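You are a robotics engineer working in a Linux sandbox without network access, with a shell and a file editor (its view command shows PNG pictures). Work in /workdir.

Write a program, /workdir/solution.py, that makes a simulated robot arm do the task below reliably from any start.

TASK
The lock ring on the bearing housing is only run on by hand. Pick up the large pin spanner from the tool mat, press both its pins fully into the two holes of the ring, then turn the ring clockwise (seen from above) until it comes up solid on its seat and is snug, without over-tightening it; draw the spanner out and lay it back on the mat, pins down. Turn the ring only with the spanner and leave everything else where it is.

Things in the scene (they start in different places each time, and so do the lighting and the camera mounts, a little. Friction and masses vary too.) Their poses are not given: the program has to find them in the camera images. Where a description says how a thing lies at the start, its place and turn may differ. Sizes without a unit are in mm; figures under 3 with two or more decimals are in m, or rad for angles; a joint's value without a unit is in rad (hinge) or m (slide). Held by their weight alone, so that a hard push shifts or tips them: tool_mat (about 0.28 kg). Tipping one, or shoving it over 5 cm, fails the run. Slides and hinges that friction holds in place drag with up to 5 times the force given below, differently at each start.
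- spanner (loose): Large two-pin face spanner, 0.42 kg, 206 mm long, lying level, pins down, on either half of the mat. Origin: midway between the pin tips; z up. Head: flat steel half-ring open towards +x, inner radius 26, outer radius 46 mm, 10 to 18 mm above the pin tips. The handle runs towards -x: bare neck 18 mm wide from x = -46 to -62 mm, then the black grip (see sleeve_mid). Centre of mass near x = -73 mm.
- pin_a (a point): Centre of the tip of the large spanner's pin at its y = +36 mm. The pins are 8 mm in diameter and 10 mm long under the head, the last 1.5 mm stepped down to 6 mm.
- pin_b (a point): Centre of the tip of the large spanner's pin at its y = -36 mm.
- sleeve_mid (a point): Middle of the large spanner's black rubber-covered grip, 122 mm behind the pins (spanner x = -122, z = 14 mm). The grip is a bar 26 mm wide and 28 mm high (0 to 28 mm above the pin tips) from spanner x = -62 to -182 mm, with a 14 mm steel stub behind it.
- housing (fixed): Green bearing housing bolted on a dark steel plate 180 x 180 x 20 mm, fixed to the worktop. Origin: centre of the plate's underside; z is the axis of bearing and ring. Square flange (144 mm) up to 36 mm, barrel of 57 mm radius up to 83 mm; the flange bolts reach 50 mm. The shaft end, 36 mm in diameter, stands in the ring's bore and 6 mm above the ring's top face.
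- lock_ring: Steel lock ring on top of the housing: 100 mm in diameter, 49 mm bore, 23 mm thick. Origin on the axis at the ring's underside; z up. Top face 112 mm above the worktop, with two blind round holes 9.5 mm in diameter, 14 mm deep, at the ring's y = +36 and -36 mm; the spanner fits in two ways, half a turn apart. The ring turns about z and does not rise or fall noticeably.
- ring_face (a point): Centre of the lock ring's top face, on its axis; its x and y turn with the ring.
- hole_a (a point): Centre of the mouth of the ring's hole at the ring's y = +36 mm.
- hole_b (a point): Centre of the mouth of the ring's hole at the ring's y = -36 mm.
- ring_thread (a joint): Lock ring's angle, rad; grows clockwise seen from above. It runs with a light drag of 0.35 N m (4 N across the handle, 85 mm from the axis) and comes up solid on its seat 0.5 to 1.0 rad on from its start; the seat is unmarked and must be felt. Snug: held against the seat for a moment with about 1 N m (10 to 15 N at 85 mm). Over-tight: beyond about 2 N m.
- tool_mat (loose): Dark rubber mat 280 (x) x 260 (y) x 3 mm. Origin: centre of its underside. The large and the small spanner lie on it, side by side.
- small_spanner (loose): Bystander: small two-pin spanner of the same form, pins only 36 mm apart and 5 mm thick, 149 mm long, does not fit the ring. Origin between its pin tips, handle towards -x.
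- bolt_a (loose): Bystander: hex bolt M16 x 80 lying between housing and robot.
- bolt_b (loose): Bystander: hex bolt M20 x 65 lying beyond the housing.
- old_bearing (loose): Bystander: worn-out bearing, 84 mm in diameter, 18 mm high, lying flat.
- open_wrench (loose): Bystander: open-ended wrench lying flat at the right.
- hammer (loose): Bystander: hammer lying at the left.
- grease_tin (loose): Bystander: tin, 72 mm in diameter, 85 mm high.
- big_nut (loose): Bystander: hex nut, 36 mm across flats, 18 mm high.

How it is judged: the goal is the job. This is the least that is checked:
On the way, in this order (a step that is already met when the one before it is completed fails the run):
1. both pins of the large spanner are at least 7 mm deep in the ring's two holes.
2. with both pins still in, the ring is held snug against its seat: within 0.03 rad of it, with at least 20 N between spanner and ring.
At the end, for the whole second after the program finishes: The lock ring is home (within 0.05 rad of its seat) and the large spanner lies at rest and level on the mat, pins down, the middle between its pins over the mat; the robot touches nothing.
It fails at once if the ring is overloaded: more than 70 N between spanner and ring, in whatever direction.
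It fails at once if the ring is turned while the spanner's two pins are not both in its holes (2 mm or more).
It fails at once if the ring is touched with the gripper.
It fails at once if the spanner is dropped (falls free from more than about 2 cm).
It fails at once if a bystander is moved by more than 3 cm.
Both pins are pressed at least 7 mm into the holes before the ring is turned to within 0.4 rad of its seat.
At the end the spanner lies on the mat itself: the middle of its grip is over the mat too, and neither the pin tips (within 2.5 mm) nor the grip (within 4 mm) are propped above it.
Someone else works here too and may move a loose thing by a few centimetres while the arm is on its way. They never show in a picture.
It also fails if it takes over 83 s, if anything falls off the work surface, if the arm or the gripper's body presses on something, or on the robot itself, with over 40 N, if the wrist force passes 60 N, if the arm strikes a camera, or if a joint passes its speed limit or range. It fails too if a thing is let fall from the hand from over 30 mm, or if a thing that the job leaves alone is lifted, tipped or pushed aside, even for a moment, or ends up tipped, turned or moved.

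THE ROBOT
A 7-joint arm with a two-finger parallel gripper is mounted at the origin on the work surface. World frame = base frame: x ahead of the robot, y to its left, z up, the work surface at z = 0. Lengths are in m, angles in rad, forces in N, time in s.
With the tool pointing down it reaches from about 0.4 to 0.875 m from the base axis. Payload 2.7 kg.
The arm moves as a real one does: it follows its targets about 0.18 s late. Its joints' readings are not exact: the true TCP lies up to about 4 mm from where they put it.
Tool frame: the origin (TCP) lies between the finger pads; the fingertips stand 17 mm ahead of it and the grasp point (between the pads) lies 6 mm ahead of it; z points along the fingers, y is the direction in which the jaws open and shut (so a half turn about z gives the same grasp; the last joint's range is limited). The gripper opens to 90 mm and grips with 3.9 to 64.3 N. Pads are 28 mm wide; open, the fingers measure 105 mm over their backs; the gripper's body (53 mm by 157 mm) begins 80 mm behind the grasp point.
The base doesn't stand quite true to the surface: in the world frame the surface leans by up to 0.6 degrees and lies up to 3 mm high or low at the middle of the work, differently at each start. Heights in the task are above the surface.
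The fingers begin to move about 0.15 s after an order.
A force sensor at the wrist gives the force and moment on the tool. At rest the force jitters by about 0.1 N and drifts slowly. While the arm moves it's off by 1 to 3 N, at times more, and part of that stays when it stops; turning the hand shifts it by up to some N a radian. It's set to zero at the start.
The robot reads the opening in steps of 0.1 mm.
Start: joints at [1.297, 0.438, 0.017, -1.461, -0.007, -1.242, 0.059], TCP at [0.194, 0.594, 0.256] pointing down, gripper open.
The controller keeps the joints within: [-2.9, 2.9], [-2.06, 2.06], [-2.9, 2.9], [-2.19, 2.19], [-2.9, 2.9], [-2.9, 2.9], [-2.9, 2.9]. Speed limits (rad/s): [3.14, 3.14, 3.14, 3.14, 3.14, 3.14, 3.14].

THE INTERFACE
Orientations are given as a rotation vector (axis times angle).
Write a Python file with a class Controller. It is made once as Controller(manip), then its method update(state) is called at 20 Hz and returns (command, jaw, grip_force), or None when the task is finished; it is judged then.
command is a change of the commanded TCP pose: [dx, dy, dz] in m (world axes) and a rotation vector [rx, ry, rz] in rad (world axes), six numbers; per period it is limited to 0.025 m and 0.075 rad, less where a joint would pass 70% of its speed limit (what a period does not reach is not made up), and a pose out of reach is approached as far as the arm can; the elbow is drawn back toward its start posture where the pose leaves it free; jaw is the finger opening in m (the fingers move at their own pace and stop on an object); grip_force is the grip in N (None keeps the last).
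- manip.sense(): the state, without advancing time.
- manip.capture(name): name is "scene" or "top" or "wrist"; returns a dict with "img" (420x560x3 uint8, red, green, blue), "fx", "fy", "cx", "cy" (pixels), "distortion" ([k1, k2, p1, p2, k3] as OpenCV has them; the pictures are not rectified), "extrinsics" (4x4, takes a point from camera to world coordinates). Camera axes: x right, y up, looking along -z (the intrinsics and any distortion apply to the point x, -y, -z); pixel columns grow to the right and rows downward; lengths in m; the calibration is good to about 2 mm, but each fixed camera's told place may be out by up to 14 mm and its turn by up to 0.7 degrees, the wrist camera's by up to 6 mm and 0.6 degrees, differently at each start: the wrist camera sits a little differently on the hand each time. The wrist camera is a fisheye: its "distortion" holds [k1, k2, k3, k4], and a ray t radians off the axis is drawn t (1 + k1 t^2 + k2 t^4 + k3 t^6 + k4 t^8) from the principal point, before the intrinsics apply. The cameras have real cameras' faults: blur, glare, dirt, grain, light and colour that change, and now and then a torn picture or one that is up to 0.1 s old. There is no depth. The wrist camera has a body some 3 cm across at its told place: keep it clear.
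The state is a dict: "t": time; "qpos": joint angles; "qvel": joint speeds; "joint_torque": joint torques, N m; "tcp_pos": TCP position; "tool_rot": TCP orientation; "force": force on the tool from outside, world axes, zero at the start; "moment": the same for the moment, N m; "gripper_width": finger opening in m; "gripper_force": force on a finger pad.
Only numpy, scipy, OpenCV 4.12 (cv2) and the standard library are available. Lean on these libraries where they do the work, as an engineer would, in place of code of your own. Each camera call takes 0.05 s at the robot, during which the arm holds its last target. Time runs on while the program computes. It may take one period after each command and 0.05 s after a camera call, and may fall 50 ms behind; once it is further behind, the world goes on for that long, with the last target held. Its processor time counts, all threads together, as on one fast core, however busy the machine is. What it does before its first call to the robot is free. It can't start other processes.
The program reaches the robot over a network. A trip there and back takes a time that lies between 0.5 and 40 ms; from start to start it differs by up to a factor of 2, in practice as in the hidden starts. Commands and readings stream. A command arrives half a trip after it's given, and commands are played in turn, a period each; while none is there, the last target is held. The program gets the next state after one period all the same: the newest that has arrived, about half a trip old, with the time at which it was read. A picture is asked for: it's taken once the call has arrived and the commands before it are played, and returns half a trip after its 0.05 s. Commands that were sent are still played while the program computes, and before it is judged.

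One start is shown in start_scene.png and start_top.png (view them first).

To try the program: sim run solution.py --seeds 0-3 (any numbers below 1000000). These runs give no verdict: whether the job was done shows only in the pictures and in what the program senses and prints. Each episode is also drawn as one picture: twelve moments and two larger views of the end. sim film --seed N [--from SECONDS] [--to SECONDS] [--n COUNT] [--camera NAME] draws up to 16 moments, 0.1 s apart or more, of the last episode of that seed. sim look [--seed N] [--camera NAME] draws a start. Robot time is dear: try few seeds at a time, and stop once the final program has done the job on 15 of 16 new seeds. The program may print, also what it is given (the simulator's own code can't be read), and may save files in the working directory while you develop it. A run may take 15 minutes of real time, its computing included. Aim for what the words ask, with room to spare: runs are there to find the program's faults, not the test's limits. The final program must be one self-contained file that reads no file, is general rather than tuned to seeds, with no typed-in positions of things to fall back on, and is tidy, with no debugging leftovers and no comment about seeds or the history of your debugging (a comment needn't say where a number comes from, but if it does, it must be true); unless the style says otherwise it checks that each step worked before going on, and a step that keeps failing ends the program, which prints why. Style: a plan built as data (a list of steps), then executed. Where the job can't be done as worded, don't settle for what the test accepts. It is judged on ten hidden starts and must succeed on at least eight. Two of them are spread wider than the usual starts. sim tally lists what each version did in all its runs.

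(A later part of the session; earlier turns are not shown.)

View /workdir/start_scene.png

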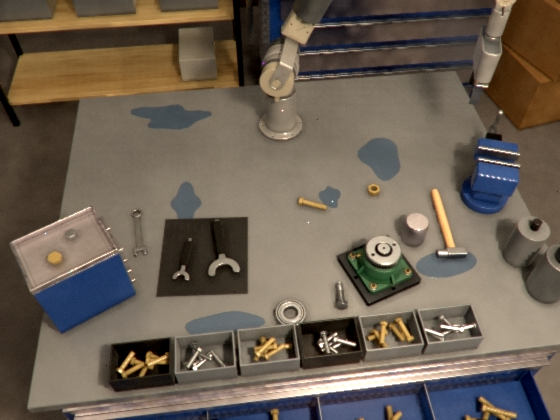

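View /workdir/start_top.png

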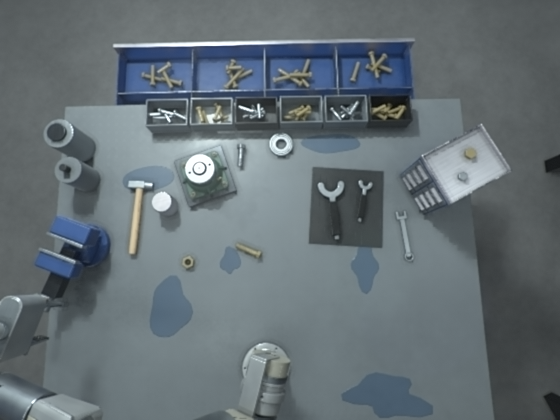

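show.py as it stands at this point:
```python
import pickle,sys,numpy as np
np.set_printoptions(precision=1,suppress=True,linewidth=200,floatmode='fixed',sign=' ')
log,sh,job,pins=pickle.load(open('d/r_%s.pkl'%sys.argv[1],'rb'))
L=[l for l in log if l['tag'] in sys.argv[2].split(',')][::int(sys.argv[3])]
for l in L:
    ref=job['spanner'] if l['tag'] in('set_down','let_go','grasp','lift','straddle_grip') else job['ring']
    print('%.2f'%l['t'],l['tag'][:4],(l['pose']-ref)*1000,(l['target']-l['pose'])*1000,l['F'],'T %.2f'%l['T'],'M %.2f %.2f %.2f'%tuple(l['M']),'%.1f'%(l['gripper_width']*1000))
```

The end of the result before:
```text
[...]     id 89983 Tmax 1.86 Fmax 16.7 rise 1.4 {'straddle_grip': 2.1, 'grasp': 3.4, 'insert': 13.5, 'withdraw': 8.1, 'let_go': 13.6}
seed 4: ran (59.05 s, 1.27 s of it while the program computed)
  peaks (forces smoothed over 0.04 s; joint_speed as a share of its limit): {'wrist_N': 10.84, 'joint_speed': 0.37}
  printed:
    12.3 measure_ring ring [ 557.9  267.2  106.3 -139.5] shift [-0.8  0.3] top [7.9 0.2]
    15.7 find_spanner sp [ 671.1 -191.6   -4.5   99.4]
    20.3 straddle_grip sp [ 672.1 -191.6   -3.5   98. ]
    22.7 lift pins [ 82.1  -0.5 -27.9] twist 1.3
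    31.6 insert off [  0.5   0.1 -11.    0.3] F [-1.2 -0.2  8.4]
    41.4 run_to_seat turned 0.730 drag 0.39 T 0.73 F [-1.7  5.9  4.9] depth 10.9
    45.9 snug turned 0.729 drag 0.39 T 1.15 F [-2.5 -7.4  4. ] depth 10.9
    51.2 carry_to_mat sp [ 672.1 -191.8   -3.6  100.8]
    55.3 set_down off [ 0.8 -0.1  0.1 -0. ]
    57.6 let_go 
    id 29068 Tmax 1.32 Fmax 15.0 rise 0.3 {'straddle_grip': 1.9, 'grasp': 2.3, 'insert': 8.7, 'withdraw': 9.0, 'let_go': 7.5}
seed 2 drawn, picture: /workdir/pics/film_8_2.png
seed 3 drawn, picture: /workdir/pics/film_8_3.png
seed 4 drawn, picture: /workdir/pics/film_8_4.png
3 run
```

```bash
cd /workdir; python3 show.py 89983 run_to_seat 5 ; python3 show.py 89983 run_to_seat 1 | tail -6; python3 show.py 89983 snug 1 | head -30; python3 show.py 89983 withdraw 3; echo; python3 show.py 29068 run_to_seat 1 | tail -6; python3 show.py 29068 snug 2;python3 show.py 29068 insert 4
python3 -c "
import cv2,numpy as np,pickle
log,sh,*_=pickle.load(open('d/r_81663.pkl','rb'))
ims=[cv2.putText(c['img'][...,::-1].copy(),t,(5,20),0,.7,(0,255,255),2) for t,n,c in sh[2::2]]
ims=(ims[:3]+ims[-6:])
cv2.imwrite('m.png',np.vstack([np.hstack(ims[i*3:i*3+3]) for i in range(3)]))"
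```

View /workdir/m.png

```text
30.89 run_ [  0.1  -0.1 -11.0   0.3] [ -0.4  -0.3   0.1 -12.8] [-0.7  1.1 11.9] T -0.06 M 0.09 0.19 -0.02 25.6
31.14 run_ [  0.1  -0.2 -10.9 -12.1] [ -0.3  -0.2   0.7 -62.9] [ 3.5 -0.3  9.3] T 0.23 M -0.13 -0.75 0.22 25.6
31.39 run_ [  0.4   0.0 -10.6 -65.0] [ -0.2  -0.2   0.4 -72.5] [ 5.2 -2.1  2.2] T 1.03 M -0.48 -1.19 0.93 25.6
31.64 run_ [   0.5   -0.0  -10.2 -129.8] [  0.1  -0.1  -0.7 -70.2] [ 4.5 -2.2 -0.3] T 1.05 M -0.44 -0.93 0.96 25.6
31.89 run_ [   0.4   -0.0  -10.3 -196.0] [  0.4  -0.0  -1.4 -66.5] [ 3.6 -2.1  0.2] T 1.04 M -0.41 -0.78 0.94 25.6
32.14 run_ [   0.4   -0.1  -10.8 -259.7] [  0.5   0.0  -1.4 -65.3] [ 1.2 -2.3  3.8] T 1.05 M -0.41 -0.41 0.95 25.6
32.39 run_ [   0.3   -0.1  -11.0 -322.6] [  0.5   0.0  -1.0 -60.3] [-0.2 -2.4  5.1] T 1.04 M -0.46 -0.25 0.93 25.6
32.64 run_ [   0.3   -0.1  -11.0 -379.3] [  0.5   0.0  -0.9 -36.1] [ 0.8 -2.4  5.1] T 1.02 M -0.51 -0.34 0.91 25.6
32.89 run_ [   0.3   -0.1  -10.9 -413.4] [  0.5   0.0  -0.9 -18.7] [ 1.6 -2.4  3.9] T 1.01 M -0.48 -0.52 0.90 25.6
33.14 run_ [   0.3   -0.1  -11.0 -431.6] [ 0.5  0.0 -0.7 -9.6] [-0.4 -1.9  5.5] T 1.01 M -0.42 -0.15 0.92 25.6
33.39 run_ [   0.3   -0.2  -11.0 -441.9] [ 0.5  0.1 -0.4 -7.3] [-2.4 -0.4  6.2] T 0.99 M -0.11 0.33 0.97 25.6
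33.64 run_ [   0.4   -0.3  -11.0 -450.3] [ 0.4  0.3 -0.3 -7.0] [-3.2  2.0  5.3] T 1.00 M 0.38 0.49 1.09 25.6
33.89 run_ [   0.3   -0.2  -11.0 -458.4] [ 0.2  0.2 -0.1 -6.9] [-3.3 -0.6  5.2] T 1.00 M -0.07 0.47 0.98 25.6
34.14 run_ [   0.3   -0.0  -11.1 -464.8] [ 0.2 -0.0  0.3 -8.7] [-1.7 -3.2  7.9] T 1.01 M -0.61 0.29 0.88 25.6
34.39 run_ [   0.3   -0.1  -11.2 -471.4] [  0.1   0.0   1.2 -10.1] [-4.8 -2.6 10.8] T 1.00 M -0.42 0.95 0.89 25.6
34.64 run_ [   0.4   -0.1  -10.9 -479.8] [-0.0  0.0  1.5 -9.9] [-1.0 -2.3  3.7] T 1.00 M -0.46 0.10 0.89 25.6
34.89 run_ [   0.5   -0.1   -9.9 -489.2] [-0.2  0.0 -0.4 -8.6] [ 1.7 -2.2 -3.2] T 1.00 M -0.52 -0.18 0.90 25.6
35.14 run_ [   0.5   -0.0   -9.7 -497.7] [-0.2 -0.0 -2.2 -8.2] [ 2.2 -2.9 -4.6] T 1.00 M -0.62 -0.28 0.87 25.6
35.39 run_ [   0.5    0.1   -9.8 -506.3] [-0.1 -0.1 -3.5 -7.8] [-1.2 -4.3 -2.8] T 1.00 M -1.00 0.41 0.82 25.6
35.64 run_ [   0.5    0.2  -10.0 -514.8] [-0.4 -0.2 -4.5 -7.3] [-4.5 -5.6 -1.4] T 1.00 M -1.32 1.06 0.76 25.6
35.89 run_ [   0.6    0.2  -10.1 -523.4] [-0.8 -0.2 -5.3 -6.9] [-6.4 -6.6 -0.1] T 1.01 M -1.54 1.45 0.72 25.6
36.14 run_ [   0.5    0.3  -10.4 -531.7] [-1.4 -0.2 -5.7 -6.7] [-7.1 -7.1  1.7] T 1.01 M -1.63 1.52 0.71 25.6
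36.39 run_ [   0.5    0.3  -10.7 -540.0] [-2.1 -0.2 -5.6 -6.5] [-7.2 -7.2  5.7] T 1.01 M -1.63 1.52 0.70 25.6
36.64 run_ [   0.5    0.3  -10.8 -548.3] [-2.7 -0.2 -5.0 -6.3] [-6.9 -7.1 10.6] T 1.01 M -1.64 1.59 0.70 25.6
36.89 run_ [   0.5    0.3  -10.8 -556.6] [-3.2 -0.1 -4.2 -6.1] [-5.5 -6.8 12.4] T 1.01 M -1.54 1.42 0.72 25.6
37.14 run_ [   0.5    0.2  -10.7 -564.8] [-3.5 -0.0 -3.3 -6.0] [-3.7 -6.3  9.5] T 1.01 M -1.44 1.00 0.74 25.6
37.39 run_ [   0.5    0.2  -10.6 -573.2] [-3.6  0.0 -3.5 -5.7] [-2.4 -6.1  3.4] T 1.00 M -1.40 0.55 0.74 25.6
37.64 run_ [   0.5    0.2  -10.6 -581.1] [-3.6  0.0 -3.7 -5.9] [-1.8 -6.2  4.0] T 1.00 M -1.42 0.48 0.73 25.6
37.89 run_ [   0.5    0.3  -10.6 -589.1] [-3.6 -0.0 -3.8 -6.1] [-1.8 -6.3  5.6] T 1.00 M -1.45 0.50 0.72 25.6
38.14 run_ [   0.5    0.2  -10.6 -596.9] [-3.6  0.0 -3.7 -6.3] [-1.5 -6.5  6.0] T 1.01 M -1.46 0.43 0.72 25.6
38.39 run_ [   0.5    0.2  -10.5 -604.8] [-3.6  0.0 -3.6 -6.5] [-0.7 -6.6  6.0] T 1.00 M -1.46 0.29 0.71 25.6
38.64 run_ [   0.5    0.3  -10.5 -612.6] [-3.6 -0.0 -3.6 -6.8] [ 0.1 -6.7  6.2] T 1.01 M -1.44 0.16 0.72 25.6
38.89 run_ [   0.5    0.2  -10.5 -620.5] [-3.6  0.0 -3.5 -7.0] [ 0.6 -6.7  6.2] T 1.01 M -1.43 0.04 0.72 25.6
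39.14 run_ [   0.5    0.2  -10.5 -628.3] [-3.6  0.0 -3.5 -7.3] [ 1.5 -6.5  6.3] T 1.01 M -1.42 -0.09 0.73 25.6
39.39 run_ [   0.5    0.2  -10.5 -636.4] [-3.6  0.1 -3.4 -7.3] [ 1.7 -5.7  6.4] T 1.01 M -1.29 -0.14 0.76 25.6
39.64 run_ [   0.5    0.2  -10.5 -644.6] [-3.6  0.1 -3.3 -7.3] [ 2.0 -5.2  6.6] T 1.00 M -1.24 -0.23 0.77 25.6
39.89 run_ [   0.5    0.1  -10.5 -652.5] [-3.6  0.1 -3.2 -7.4] [ 2.5 -5.1  6.5] T 1.00 M -1.17 -0.36 0.78 25.6
40.14 run_ [   0.4    0.1  -10.4 -660.4] [-3.4  0.1 -3.1 -7.6] [ 3.4 -4.7  6.7] T 1.00 M -1.09 -0.47 0.80 25.6
40.39 run_ [   0.4    0.1  -10.4 -668.2] [-3.2  0.1 -3.0 -7.9] [ 4.0 -4.2  7.1] T 1.00 M -0.98 -0.59 0.82 25.6
40.64 run_ [   0.4    0.0  -10.5 -676.0] [-2.9  0.1 -2.8 -8.3] [ 4.6 -3.5  7.7] T 1.01 M -0.83 -0.71 0.85 25.6
40.89 run_ [   0.4    0.0  -10.4 -684.1] [-2.6  0.0 -2.8 -8.3] [ 4.3 -3.4  4.2] T 0.99 M -0.82 -0.80 0.85 25.6
41.14 run_ [   0.4    0.0  -10.4 -692.1] [-2.4 -0.0 -3.2 -8.4] [ 4.2 -3.2  3.5] T 1.00 M -0.79 -0.79 0.86 25.6
41.39 run_ [   0.4    0.0  -10.4 -700.1] [-2.1 -0.1 -3.4 -8.5] [ 4.5 -3.3  2.4] T 1.02 M -0.80 -0.84 0.87 25.6
41.64 run_ [   0.4    0.0  -10.5 -708.3] [-1.8 -0.2 -3.7 -8.4] [ 3.9 -3.2  4.8] T 0.99 M -0.84 -0.69 0.85 25.6
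41.89 run_ [   0.4    0.1  -10.4 -716.6] [-1.6 -0.3 -3.9 -8.2] [ 3.6 -3.7  3.9] T 1.00 M -0.92 -0.66 0.84 25.6
42.14 run_ [   0.4    0.1  -10.5 -724.7] [-1.4 -0.3 -4.0 -8.3] [ 3.1 -3.9  4.2] T 1.00 M -0.99 -0.54 0.83 25.6
42.39 run_ [   0.4    0.1  -10.5 -732.8] [-1.2 -0.4 -4.2 -8.3] [ 3.5 -3.5  4.7] T 1.00 M -0.97 -0.62 0.85 25.6
42.64 run_ [   0.4    0.1  -10.7 -741.5] [-1.1 -0.5 -3.7 -7.7] [ 0.6 -5.0 13.2] T 1.00 M -1.25 0.15 0.78 25.6
42.89 run_ [   0.4    0.2  -10.8 -749.9] [-1.1 -0.5 -2.4 -7.5] [ 0.2 -5.3 13.0] T 1.00 M -1.27 0.18 0.77 25.6
43.14 run_ [   0.4    0.1  -10.7 -757.8] [-1.1 -0.5 -1.9 -7.6] [ 1.4 -4.8  7.9] T 1.00 M -1.12 -0.20 0.80 25.6
43.39 run_ [   0.4    0.1  -10.7 -765.5] [-1.1 -0.4 -1.9 -8.1] [ 2.4 -4.5  3.9] T 1.00 M -0.98 -0.61 0.81 25.6
43.64 run_ [   0.4    0.0  -10.6 -773.2] [-0.9 -0.5 -2.3 -8.5] [ 3.7 -3.9  2.1] T 1.01 M -0.84 -0.86 0.83 25.6
43.89 run_ [   0.3    0.0  -10.8 -781.0] [-0.7 -0.5 -2.4 -8.7] [ 2.9 -3.8  5.1] T 1.01 M -0.82 -0.73 0.84 25.6
44.14 run_ [   0.3    0.1  -10.9 -789.5] [-0.6 -0.6 -1.6 -8.4] [ 1.7 -4.4 11.4] T 1.00 M -0.93 -0.32 0.81 25.6
44.39 run_ [   0.3    0.0  -10.9 -797.2] [-0.5 -0.5 -1.1 -8.8] [ 3.4 -3.4  7.4] T 0.99 M -0.72 -0.75 0.84 25.6
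44.64 run_ [   0.3   -0.0  -10.9 -805.3] [-0.3 -0.6 -1.0 -8.8] [ 4.0 -2.9  5.3] T 0.99 M -0.58 -0.96 0.87 25.6
44.89 run_ [   0.3   -0.0  -10.9 -813.6] [-0.1 -0.6 -1.0 -8.7] [ 3.4 -3.0  5.5] T 1.01 M -0.55 -0.83 0.88 25.6
45.14 run_ [   0.3   -0.0  -10.9 -821.7] [-0.0 -0.7 -0.7 -8.7] [ 2.7 -2.7  5.6] T 1.00 M -0.50 -0.69 0.88 25.6
45.39 run_ [   0.3   -0.1  -10.8 -829.5] [ 0.1 -0.6 -0.8 -9.0] [ 3.2 -1.7  3.5] T 0.99 M -0.32 -0.84 0.92 25.6
45.64 run_ [   0.3   -0.1  -10.8 -838.0] [ 0.2 -0.6 -1.1 -8.7] [ 2.3 -1.6  3.2] T 1.00 M -0.27 -0.66 0.93 25.6
45.89 run_ [   0.3   -0.2  -10.9 -845.9] [ 0.2 -0.6 -1.1 -8.8] [ 1.8 -0.9  3.9] T 1.00 M -0.17 -0.55 0.96 25.6
46.14 run_ [   0.3   -0.2  -10.8 -854.2] [ 0.2 -0.6 -1.3 -8.6] [ 0.7 -1.3  4.0] T 1.01 M -0.20 -0.28 0.95 25.6
46.39 run_ [   0.3   -0.1  -11.0 -862.5] [ 0.2 -0.6 -0.7 -8.5] [-1.1 -1.5  8.1] T 1.01 M -0.26 0.12 0.94 25.6
46.64 run_ [   0.3   -0.2  -11.0 -870.6] [ 0.2 -0.6 -0.2 -8.5] [-1.5 -1.4  7.1] T 0.99 M -0.20 0.22 0.93 25.6
46.89 run_ [   0.3   -0.2  -10.9 -878.6] [ 0.2 -0.6 -0.1 -8.7] [-1.3 -0.6  5.2] T 0.99 M -0.07 0.18 0.97 25.6
47.14 run_ [   0.3   -0.3  -10.8 -886.7] [ 0.2 -0.5 -0.2 -8.7] [-1.7 -0.3  3.9] T 1.01 M 0.01 0.28 1.00 25.6
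47.39 run_ [   0.3   -0.3  -10.7 -895.0] [ 0.2 -0.5 -0.5 -8.5] [-2.4 -0.1  3.2] T 0.99 M 0.06 0.39 0.99 25.6
47.64 run_ [   0.3   -0.3  -10.8 -902.9] [ 0.2 -0.4 -0.6 -8.7] [-2.7  0.0  3.9] T 1.01 M 0.12 0.47 1.01 25.6
47.89 run_ [   0.2   -0.3  -10.8 -911.0] [ 0.1 -0.4 -0.6 -8.7] [-3.0  0.5  4.2] T 1.00 M 0.17 0.51 1.02 25.6
48.14 run_ [   0.3   -0.3  -10.7 -919.4] [-0.1 -0.3 -0.8 -8.4] [-3.5  0.2  3.8] T 1.00 M 0.11 0.62 1.01 25.6
48.39 run_ [   0.3   -0.3  -10.8 -927.6] [-0.3 -0.2 -0.9 -8.3] [-3.8  0.0  3.9] T 1.00 M 0.04 0.68 1.00 25.6
48.64 run_ [   0.3   -0.3  -10.8 -935.7] [-0.5 -0.2 -0.9 -8.3] [-3.8 -0.4  4.4] T 1.01 M -0.03 0.64 0.99 25.6
48.89 run_ [   0.3   -0.3  -10.8 -943.9] [-0.6 -0.1 -0.8 -8.2] [-3.1 -0.3  6.2] T 1.00 M -0.06 0.56 0.98 25.6
49.14 run_ [   0.3   -0.3  -10.8 -952.0] [-0.7 -0.0 -0.5 -8.3] [-1.6 -0.2  7.7] T 1.01 M -0.00 0.37 1.00 25.6
49.39 run_ [   0.3   -0.3  -10.6 -960.0] [-0.7 -0.0 -0.9 -8.4] [ 0.2  0.6  2.3] T 0.99 M 0.11 -0.09 1.02 25.6
49.64 run_ [   0.2   -0.3  -10.6 -968.0] [-0.6  0.0 -1.4 -8.5] [ 1.8  1.0  2.1] T 1.00 M 0.24 -0.42 1.04 25.6
49.89 run_ [   0.3   -0.3  -10.5 -976.7] [-0.7 -0.0 -2.0 -7.9] [ 2.1 -0.1  1.4] T 0.99 M 0.03 -0.45 0.99 25.6
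50.14 run_ [   0.3   -0.2  -10.5 -984.8] [-0.6 -0.1 -2.5 -8.0] [ 2.2 -0.7  1.7] T 1.00 M -0.16 -0.49 0.97 25.6
50.39 run_ [   0.2   -0.3  -10.6 -991.6] [-0.6 -0.0 -2.8  0.5] [ 1.9 -2.6  2.2] T 1.32 M -0.58 -0.46 1.21 25.6
50.14 run_ [   0.3   -0.2  -10.5 -984.8] [-0.6 -0.1 -2.5 -8.0] [ 2.2 -0.7  1.7] T 1.00 M -0.16 -0.49 0.97 25.6
50.19 run_ [   0.3   -0.2  -10.5 -986.4] [-0.7 -0.1 -2.5 -8.0] [ 2.1 -0.9  1.7] T 1.00 M -0.21 -0.49 0.96 25.6
50.24 run_ [   0.3   -0.2  -10.6 -988.0] [-0.7 -0.1 -2.6 -7.9] [ 2.1 -1.1  2.1] T 1.00 M -0.26 -0.48 0.95 25.6
50.29 run_ [   0.3   -0.2  -10.6 -989.6] [-0.7 -0.1 -2.7 -8.0] [ 2.0 -1.6  2.1] T 1.06 M -0.38 -0.50 0.99 25.6
50.34 run_ [   0.2   -0.3  -10.6 -990.6] [-0.6 -0.1 -2.7 -8.6] [ 1.9 -2.0  2.0] T 1.18 M -0.46 -0.47 1.09 25.6
50.39 run_ [   0.2   -0.3  -10.6 -991.6] [-0.6 -0.0 -2.8  0.5] [ 1.9 -2.6  2.2] T 1.32 M -0.58 -0.46 1.21 25.6
50.44 snug [   0.2   -0.3  -10.6 -992.8] [-0.6  0.0 -2.9  1.8] [ 1.7 -3.3  2.3] T 1.46 M -0.71 -0.45 1.32 25.6
50.49 snug [   0.2   -0.4  -10.6 -993.9] [-0.5  0.1 -2.9  3.2] [ 1.8 -4.0  2.3] T 1.60 M -0.85 -0.43 1.43 25.6
50.54 snug [   0.2   -0.4  -10.6 -994.3] [-0.5  0.1 -3.0  3.9] [ 1.6 -4.6  2.5] T 1.66 M -0.97 -0.42 1.46 25.6
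50.59 snug [   0.2   -0.4  -10.7 -994.3] [-0.5  0.0 -3.0  4.2] [ 1.5 -5.1  2.7] T 1.70 M -1.09 -0.41 1.48 25.6
50.64 snug [   0.2   -0.4  -10.7 -994.3] [-0.6  0.1 -3.0  4.5] [ 1.4 -5.6  3.0] T 1.74 M -1.19 -0.37 1.49 25.6
50.69 snug [   0.2   -0.4  -10.7 -994.4] [-0.5  0.0 -3.1  5.0] [ 1.0 -6.0  3.5] T 1.77 M -1.27 -0.31 1.51 25.6
50.74 snug [   0.2   -0.4  -10.7 -994.4] [-0.5  0.0 -3.1  5.4] [ 0.9 -6.3  3.9] T 1.79 M -1.35 -0.26 1.52 25.6
50.79 snug [   0.2   -0.3  -10.8 -994.1] [-0.6 -0.0 -3.0  5.4] [ 0.7 -6.6  4.3] T 1.78 M -1.44 -0.20 1.50 25.6
50.84 snug [   0.2   -0.3  -10.8 -993.9] [-0.6 -0.0 -3.0  5.6] [ 0.4 -7.0  4.8] T 1.79 M -1.50 -0.15 1.49 25.6
50.89 snug [   0.2   -0.3  -10.8 -993.7] [-0.6 -0.0 -3.0  5.8] [ 0.2 -7.2  5.2] T 1.80 M -1.58 -0.09 1.48 25.6
50.94 snug [   0.2   -0.3  -10.8 -993.5] [-0.6 -0.1 -3.0  6.1] [-0.1 -7.6  5.6] T 1.80 M -1.64 -0.05 1.47 25.6
50.99 snug [   0.2   -0.3  -10.8 -993.4] [-0.6 -0.1 -2.9  6.3] [-0.2 -7.8  5.9] T 1.81 M -1.70 0.01 1.47 25.6
51.04 snug [   0.2   -0.3  -10.8 -993.3] [-0.6 -0.1 -2.9  6.6] [-0.3 -8.2  6.4] T 1.82 M -1.77 0.06 1.46 25.6
51.09 snug [   0.2   -0.2  -10.8 -993.1] [-0.6 -0.1 -2.8  6.9] [-0.6 -8.5  6.7] T 1.83 M -1.83 0.10 1.46 25.6
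51.14 snug [   0.2   -0.2  -10.9 -993.0] [-0.6 -0.1 -2.7  7.2] [-0.8 -8.7  7.2] T 1.82 M -1.90 0.15 1.45 25.6
51.19 snug [   0.2   -0.2  -10.9 -992.9] [-0.6 -0.2 -2.6  7.4] [-1.0 -9.1  7.5] T 1.84 M -1.96 0.19 1.44 25.6
51.24 snug [   0.2   -0.2  -10.9 -992.7] [-0.7 -0.2 -2.5  7.7] [-1.2 -9.3  7.9] T 1.84 M -2.02 0.23 1.44 25.6
51.29 snug [   0.2   -0.2  -10.9 -992.6] [-0.7 -0.3 -2.4  8.0] [-1.3 -9.4  8.2] T 1.84 M -2.08 0.29 1.43 25.6
51.34 snug [   0.2   -0.2  -10.9 -992.4] [-0.7 -0.3 -2.3  8.3] [-1.6 -9.8  8.7] T 1.85 M -2.13 0.34 1.43 25.6
51.39 snug [   0.3   -0.2  -10.9 -992.3] [-0.8 -0.4 -2.2  8.6] [ -1.8 -10.1   9.0] T 1.85 M -2.19 0.40 1.41 25.6
51.44 snug [   0.3   -0.2  -10.9 -992.2] [-0.8 -0.4 -2.0  8.9] [ -2.1 -10.3   9.3] T 1.85 M -2.24 0.45 1.40 25.6
51.49 snug [   0.3   -0.1  -10.9 -992.0] [-0.8 -0.5 -1.9  9.2] [ -2.2 -10.6   9.7] T 1.86 M -2.29 0.50 1.40 25.6
51.54 snug [   0.3   -0.1  -11.0 -991.9] [-0.9 -0.6 -1.7  9.4] [ -2.5 -10.7  10.0] T 1.85 M -2.35 0.56 1.39 25.6
51.59 snug [   0.3   -0.1  -11.0 -991.7] [-0.9 -0.6 -1.6  9.7] [ -2.7 -10.9  10.4] T 1.85 M -2.39 0.62 1.38 25.6
51.64 snug [   0.3   -0.1  -11.0 -991.5] [-1.0 -0.7 -1.4  9.9] [ -3.0 -11.1  10.7] T 1.84 M -2.44 0.68 1.37 25.6
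51.69 snug [   0.3   -0.1  -11.0 -991.3] [-1.1 -0.8 -1.2 10.2] [ -3.2 -11.3  11.1] T 1.84 M -2.49 0.74 1.36 25.6
51.74 snug [   0.3   -0.1  -11.0 -991.1] [-1.1 -0.8 -1.1 10.3] [ -2.6 -10.6  10.4] T 1.76 M -2.31 0.58 1.30 25.6
51.79 snug [   0.3   -0.1  -11.0 -990.9] [-1.2 -0.9 -0.9 10.5] [ -2.8 -10.6  10.8] T 1.75 M -2.36 0.64 1.30 25.6
51.84 snug [   0.3   -0.0  -11.0 -990.7] [-1.2 -1.0 -0.7 10.6] [ -2.3 -10.1  10.2] T 1.69 M -2.24 0.51 1.25 25.6
51.89 snug [   0.3   -0.0  -11.0 -990.6] [-1.3 -1.0 -0.6 10.8] [ -2.5 -10.1  10.4] T 1.67 M -2.25 0.54 1.23 25.6
53.09 with [   0.3    0.0  -10.8 -988.9] [-1.4 -1.2  0.9 12.0] [ 0.7 -6.7  3.4] T 1.30 M -1.52 -0.29 1.01 25.6
53.24 with [   0.3    0.0  -10.8 -988.8] [-1.4 -1.2  0.9 18.8] [ 0.5 -7.0  3.7] T 1.30 M -1.58 -0.23 1.00 25.6
53.39 with [   0.4    0.1  -10.8 -987.1] [-1.5 -1.3  0.9 26.8] [ 0.4 -6.8  3.7] T 1.12 M -1.57 -0.18 0.82 25.6
53.54 with [   0.6    0.4  -10.9 -981.9] [-1.6 -1.6  1.0 26.1] [-0.3 -6.1  3.4] T 0.66 M -1.36 -0.05 0.39 25.6
53.69 with [   0.8    0.7  -10.8 -976.5] [-1.8 -1.9  0.9 20.8] [-0.6 -5.6  2.0] T 0.29 M -1.33 0.06 0.05 25.6
53.84 with [   0.9    0.8  -10.6 -974.3] [-2.0 -2.2  2.2 19.0] [-0.8 -5.4  1.5] T 0.20 M -1.28 0.12 -0.03 25.6
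53.99 with [   0.9    0.8  -10.4 -973.5] [-2.2 -2.5  4.3 18.8] [-0.0 -4.7 -0.0] T 0.18 M -1.08 0.01 -0.02 25.6
54.14 with [   1.0    0.9   -8.1 -964.9] [-2.3 -2.6  4.2 10.4] [ 0.1 -0.6  0.1] T 0.01 M -0.18 -0.00 -0.02 25.6
54.29 with [   0.3    0.3   -4.8 -959.4] [-1.6 -1.9  3.1  4.8] [ 0.6  0.1  0.4] T 0.00 M -0.01 -0.01 0.00 25.6
54.44 with [  -0.3   -0.4   -2.4 -956.6] [-1.0 -1.2  3.0  1.9] [ 1.2  2.1 -0.4] T -0.02 M 0.38 -0.20 0.07 25.6
54.59 with [  -1.6   -1.1   -0.6 -954.8] [ 0.3 -0.5  3.5  0.1] [ 0.7  0.8  0.6] T -0.07 M 0.09 -0.10 -0.04 25.6
54.74 with [  -3.3   -1.9    0.9 -953.9] [ 2.0  0.2  4.2 -0.8] [ 0.3  0.5  0.2] T -0.03 M 0.01 -0.02 -0.01 25.6
54.89 with [  -3.3   -1.9    3.1 -954.2] [ 2.0  0.3  4.2 -0.6] [-0.1  0.1  0.3] T -0.01 M -0.01 -0.01 -0.00 25.6

41.12 run_ [  -0.6   -0.3  -10.9 -718.9] [  1.9  -0.6   0.7 -15.4] [-1.9  6.7  4.4] T 0.40 M 1.22 0.18 0.68 25.6
41.17 run_ [  -0.6   -0.3  -10.9 -720.9] [  1.9  -0.6   0.7 -15.5] [-2.1  6.8  4.5] T 0.39 M 1.23 0.18 0.67 25.6
41.22 run_ [  -0.6   -0.3  -10.9 -722.8] [  1.9  -0.6   0.7 -15.5] [-1.8  6.6  4.4] T 0.39 M 1.21 0.19 0.67 25.6
41.27 run_ [  -0.6   -0.3  -10.9 -724.7] [  1.9  -0.6   0.7 -15.6] [-1.7  6.7  4.6] T 0.39 M 1.22 0.19 0.67 25.6
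41.32 run_ [  -0.6   -0.4  -10.9 -726.6] [  1.9  -0.6   0.7 -15.8] [-1.8  6.5  4.6] T 0.45 M 1.16 0.18 0.73 25.6
41.37 run_ [  -0.7   -0.4  -10.9 -727.9] [ 2.0 -0.6  0.8 -4.5] [-1.7  6.2  4.8] T 0.59 M 1.13 0.17 0.86 25.6
41.42 snug [  -0.7   -0.5  -10.9 -729.3] [ 2.0 -0.5  0.8 -3.4] [-1.7  5.9  4.9] T 0.73 M 1.09 0.12 0.98 25.6
41.52 snug [  -0.8   -0.5  -10.9 -730.6] [ 2.1 -0.5  0.8 -2.5] [-1.2  5.4  5.1] T 0.85 M 0.99 0.02 1.08 25.6
41.62 snug [  -0.7   -0.4  -11.0 -730.7] [ 2.0 -0.6  1.0 -2.7] [-0.9  4.5  5.5] T 0.89 M 0.78 -0.07 1.08 25.6
41.72 snug [  -0.7   -0.3  -11.2 -730.9] [ 2.0 -0.7  1.3 -2.7] [-0.5  3.0  6.6] T 0.96 M 0.40 -0.21 1.08 25.6
41.82 snug [  -0.6   -0.2  -11.2 -732.4] [ 1.9 -0.8  1.4 -1.3] [-1.9  1.6  6.2] T 1.06 M 0.02 0.10 1.13 25.6
41.92 snug [  -0.5   -0.2  -11.0 -732.6] [ 1.8 -0.8  1.3 -1.2] [-2.5  0.6  4.8] T 1.12 M -0.02 0.28 1.15 25.6
42.02 snug [  -0.5   -0.2  -10.9 -732.8] [ 1.8 -0.7  1.2 -0.8] [-3.5  0.2  3.8] T 1.16 M -0.06 0.51 1.17 25.6
42.12 snug [  -0.5   -0.2  -10.8 -733.0] [ 1.7 -0.6  1.0 -0.5] [-4.3 -0.4  3.2] T 1.20 M -0.13 0.70 1.18 25.6
42.22 snug [  -0.5   -0.2  -10.7 -733.1] [ 1.6 -0.5  0.8 -0.2] [-5.1 -0.9  2.9] T 1.24 M -0.22 0.88 1.20 25.6
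42.32 snug [  -0.5   -0.2  -10.7 -733.0] [ 1.4 -0.4  0.7 -0.1] [-5.1 -1.3  3.0] T 1.25 M -0.30 0.91 1.20 25.6
42.42 snug [  -0.4   -0.2  -10.7 -733.0] [ 1.3 -0.3  0.6  0.2] [-5.1 -1.6  3.1] T 1.26 M -0.38 0.89 1.19 25.6
42.52 snug [  -0.4   -0.2  -10.7 -732.9] [ 1.2 -0.2  0.6  0.3] [-4.9 -2.1  3.1] T 1.28 M -0.46 0.86 1.19 25.6
42.62 snug [  -0.4   -0.2  -10.7 -732.8] [ 1.1 -0.1  0.5  0.5] [-4.8 -2.4  3.2] T 1.29 M -0.53 0.84 1.19 25.6
42.72 snug [  -0.4   -0.2  -10.7 -732.7] [ 1.0 -0.0  0.4  0.7] [-4.5 -2.5  3.2] T 1.29 M -0.58 0.81 1.18 25.6
42.82 snug [  -0.4   -0.1  -10.8 -732.6] [ 0.9  0.1  0.3  0.9] [-4.5 -3.0  3.3] T 1.30 M -0.65 0.78 1.17 25.6
42.92 snug [  -0.4   -0.1  -10.8 -732.4] [ 0.8  0.1  0.3  1.1] [-4.4 -3.3  3.2] T 1.30 M -0.73 0.76 1.16 25.6
43.02 snug [  -0.3   -0.1  -10.8 -732.3] [ 0.7  0.2  0.2  1.3] [-4.3 -3.6  3.3] T 1.30 M -0.78 0.74 1.15 25.6
43.12 snug [  -0.3   -0.1  -10.8 -732.2] [ 0.7  0.3  0.1  1.5] [-4.2 -3.9  3.3] T 1.30 M -0.85 0.73 1.13 25.6
43.22 snug [  -0.3   -0.1  -10.8 -732.0] [ 0.5  0.4  0.0  1.7] [-4.2 -4.4  3.3] T 1.32 M -0.92 0.70 1.13 25.6
43.32 snug [  -0.3   -0.1  -10.8 -731.9] [ 0.5  0.4 -0.0  1.9] [-4.1 -4.5  3.3] T 1.31 M -0.97 0.69 1.12 25.6
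43.42 snug [  -0.3   -0.1  -10.8 -731.7] [ 0.4  0.5 -0.1  2.0] [-4.0 -4.9  3.3] T 1.32 M -1.04 0.67 1.11 25.6
43.52 snug [  -0.3   -0.0  -10.8 -731.5] [ 0.3  0.5 -0.2  2.2] [-4.0 -4.9  3.3] T 1.31 M -1.08 0.65 1.10 25.6
43.62 snug [  -0.2   -0.0  -10.8 -731.3] [ 0.2  0.6 -0.2  2.3] [-3.9 -5.3  3.3] T 1.31 M -1.15 0.64 1.09 25.6
43.72 snug [  -0.2   -0.0  -10.8 -731.2] [ 0.2  0.7 -0.3  2.5] [-3.8 -5.5  3.4] T 1.31 M -1.21 0.63 1.08 25.6
43.82 snug [  -0.2   -0.0  -10.8 -731.0] [ 0.1  0.7 -0.3  2.7] [-3.8 -5.9  3.4] T 1.32 M -1.27 0.62 1.06 25.6
43.92 snug [  -0.2    0.0  -10.8 -730.8] [ 0.0  0.8 -0.4  2.8] [-3.6 -5.7  3.3] T 1.29 M -1.28 0.59 1.04 25.6
44.02 snug [  -0.2    0.0  -10.8 -730.7] [-0.1  0.8 -0.4  3.0] [-3.6 -6.2  3.4] T 1.30 M -1.34 0.58 1.03 25.6
44.12 snug [  -0.2    0.0  -10.8 -730.5] [-0.1  0.9 -0.5  3.1] [-3.5 -6.4  3.5] T 1.29 M -1.40 0.58 1.02 25.6
44.22 snug [  -0.1    0.0  -10.8 -730.4] [-0.2  0.9 -0.6  3.3] [-3.6 -6.7  3.4] T 1.30 M -1.45 0.57 1.02 25.6
44.32 snug [  -0.1    0.1  -10.8 -730.2] [-0.2  1.0 -0.6  3.4] [-3.5 -7.0  3.5] T 1.31 M -1.51 0.56 1.01 25.6
44.42 snug [  -0.1    0.1  -10.9 -730.0] [-0.3  1.0 -0.7  3.6] [-3.4 -7.1  3.3] T 1.29 M -1.54 0.55 0.99 25.6
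44.52 snug [  -0.1    0.1  -10.9 -729.9] [-0.3  1.0 -0.7  3.7] [-3.4 -7.3  3.5] T 1.29 M -1.59 0.54 0.97 25.6
44.62 snug [  -0.1    0.1  -10.9 -729.7] [-0.4  1.1 -0.8  3.8] [-3.4 -7.4  3.5] T 1.28 M -1.63 0.53 0.96 25.6
44.72 snug [  -0.1    0.1  -10.9 -729.6] [-0.5  1.1 -0.8  4.0] [-3.4 -7.7  3.6] T 1.28 M -1.67 0.52 0.95 25.6
44.82 snug [  -0.1    0.1  -10.9 -729.4] [-0.5  1.1 -0.9  4.1] [-3.4 -7.8  3.5] T 1.27 M -1.70 0.51 0.94 25.6
44.92 snug [  -0.1    0.1  -10.9 -729.3] [-0.6  1.2 -0.9  4.2] [-3.2 -8.0  3.6] T 1.27 M -1.74 0.50 0.93 25.6
45.02 snug [  -0.1    0.1  -10.9 -729.1] [-0.6  1.2 -1.0  4.3] [-3.2 -8.2  3.4] T 1.26 M -1.77 0.49 0.91 25.6
45.12 snug [  -0.0    0.1  -10.9 -729.0] [-0.7  1.3 -1.0  4.4] [-3.2 -8.2  3.5] T 1.26 M -1.81 0.48 0.91 25.6
45.22 snug [  -0.1    0.1  -10.9 -728.8] [-0.7  1.3 -1.0  4.3] [-2.7 -6.5  3.8] T 1.12 M -1.43 0.39 0.85 25.6
45.32 snug [  -0.1    0.1  -10.9 -728.6] [-0.7  1.3 -1.0  4.2] [-2.7 -6.7  4.0] T 1.13 M -1.48 0.38 0.84 25.6
45.42 snug [  -0.1    0.1  -10.9 -728.5] [-0.8  1.3 -1.0  4.1] [-2.6 -6.9  4.0] T 1.12 M -1.51 0.38 0.83 25.6
45.52 snug [  -0.0    0.1  -10.9 -728.4] [-0.8  1.4 -1.0  4.1] [-2.7 -6.9  3.9] T 1.13 M -1.53 0.37 0.83 25.6
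45.62 snug [  -0.0    0.2  -10.9 -728.4] [-0.8  1.4 -1.0  4.0] [-2.7 -7.0  3.9] T 1.12 M -1.56 0.37 0.82 25.6
45.72 snug [  -0.0    0.2  -10.9 -728.3] [-0.8  1.4 -1.1  4.0] [-2.7 -7.1  4.1] T 1.12 M -1.59 0.36 0.81 25.6
45.82 snug [  -0.0    0.2  -10.9 -728.4] [-0.9  1.4 -1.1  4.2] [-2.7 -7.3  4.2] T 1.14 M -1.59 0.36 0.83 25.6
26.62 inse [ 0.2  0.5 44.7 -0.1] [-0.2 -0.5 -1.9  0.1] [-0.0  0.0  0.1] T -0.00 M 0.00 0.00 0.00 25.6
26.82 inse [  0.2   0.4  44.3   0.0] [-0.3 -0.5 -5.1  0.0] [-0.3 -0.3 -0.1] T 0.01 M -0.03 0.04 0.00 25.6
27.02 inse [ 1.8  1.2 42.3 -0.1] [-2.0 -1.4 -6.7  0.2] [ 0.1  0.0  0.0] T -0.00 M 0.01 0.00 -0.00 25.6
27.22 inse [ 2.4  1.5 39.2 -0.2] [-3.0 -1.9 -7.3  0.3] [ 0.4  0.4  0.5] T -0.02 M 0.01 -0.00 -0.00 25.6
27.42 inse [ 0.3  0.3 34.3 -0.0] [-1.1 -0.9 -5.9  0.1] [ 0.0  0.1  0.1] T -0.01 M -0.00 0.01 -0.00 25.6
27.62 inse [-0.3 -0.1 30.4  0.0] [-0.5 -0.5 -5.6  0.1] [ 0.0 -0.3  0.1] T 0.01 M 0.01 -0.00 -0.00 25.6
27.82 inse [-0.5 -0.2 26.7  0.0] [-0.3 -0.4 -5.5  0.0] [ 0.2 -0.2  0.5] T 0.01 M 0.00 0.00 0.00 25.6
28.02 inse [-0.5 -0.2 23.0  0.0] [-0.2 -0.3 -5.4  0.0] [ 0.1 -0.1  0.3] T 0.00 M -0.00 0.00 -0.00 25.6
28.22 inse [-0.4 -0.2 19.4  0.0] [-0.2 -0.3 -5.4  0.0] [ 0.1 -0.0  0.0] T 0.01 M 0.00 -0.00 0.01 25.6
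28.42 inse [-0.3 -0.2 15.8  0.0] [-0.2 -0.3 -5.4  0.0] [ 0.4 -0.1  0.5] T 0.01 M -0.01 0.00 0.01 25.6
28.62 inse [-0.3 -0.1 12.2  0.0] [-0.2 -0.3 -5.4  0.0] [-0.0 -0.1  0.3] T 0.00 M -0.00 0.00 -0.00 25.6
28.82 inse [-0.3 -0.1  8.7  0.0] [-0.2 -0.3 -3.5  0.0] [ 0.2  0.3 -0.4] T -0.01 M 0.00 0.00 -0.00 25.6
29.02 inse [-0.2 -0.1  6.6  0.0] [-0.2 -0.3 -3.0  0.0] [ 0.1  0.3 -0.1] T -0.01 M 0.01 0.00 0.00 25.6
29.22 inse [-0.1 -0.1  5.0  0.0] [-0.2 -0.3 -3.0  0.0] [-0.1  0.2 -0.2] T -0.01 M 0.01 -0.00 -0.01 25.6
29.42 inse [-0.1 -0.1  3.4 -0.0] [-0.2 -0.3 -3.0  0.1] [ 0.1  0.2 -0.2] T -0.01 M 0.01 -0.00 -0.00 25.6
29.62 inse [-0.1 -0.1  1.8  0.0] [-0.2 -0.3 -3.0  0.0] [-0.2  0.3 -0.3] T -0.01 M 0.00 0.00 0.00 25.6
29.82 inse [-0.1 -0.0  0.2  0.0] [-0.2 -0.3 -3.0  0.0] [ 0.2  0.0 -0.2] T -0.00 M -0.00 0.00 -0.00 25.6
30.02 inse [-0.1 -0.0 -1.4  0.0] [-0.2 -0.3 -3.0  0.0] [ 0.1 -0.0 -0.0] T 0.00 M -0.00 -0.00 0.00 25.6
30.22 inse [-0.1 -0.0 -3.0  0.0] [-0.2 -0.3 -3.0  0.0] [ 0.2  0.2 -0.3] T -0.01 M 0.01 0.00 -0.00 25.6
30.42 inse [-0.0 -0.0 -4.6  0.0] [-0.2 -0.3 -3.0  0.0] [ 0.2  0.3 -0.5] T -0.01 M 0.01 -0.01 0.00 25.6
30.62 inse [-0.0 -0.0 -6.2  0.0] [-0.2 -0.3 -3.0  0.0] [ 0.1  0.4 -0.2] T -0.02 M 0.01 -0.00 -0.01 25.6
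30.82 inse [-0.0 -0.0 -7.8  0.0] [-0.2 -0.3 -3.0  0.0] [ 0.3  0.2 -0.1] T -0.02 M 0.01 -0.00 -0.01 25.6
31.02 inse [-0.0 -0.0 -9.4 -0.0] [-0.2 -0.3 -3.0  0.0] [-0.1  0.1 -0.4] T -0.00 M 0.00 -0.00 0.00 25.6
31.22 inse [  0.0  -0.0 -10.8  -0.1] [-0.3 -0.4 -3.2  0.1] [-0.3  0.1  2.7] T -0.02 M -0.14 -0.01 -0.02 25.6
31.42 inse [  0.5   0.1 -11.0   0.1] [-0.7 -0.4 -1.6 -0.1] [-1.2 -0.3  8.6] T -0.02 M -0.31 0.21 -0.03 25.6
```

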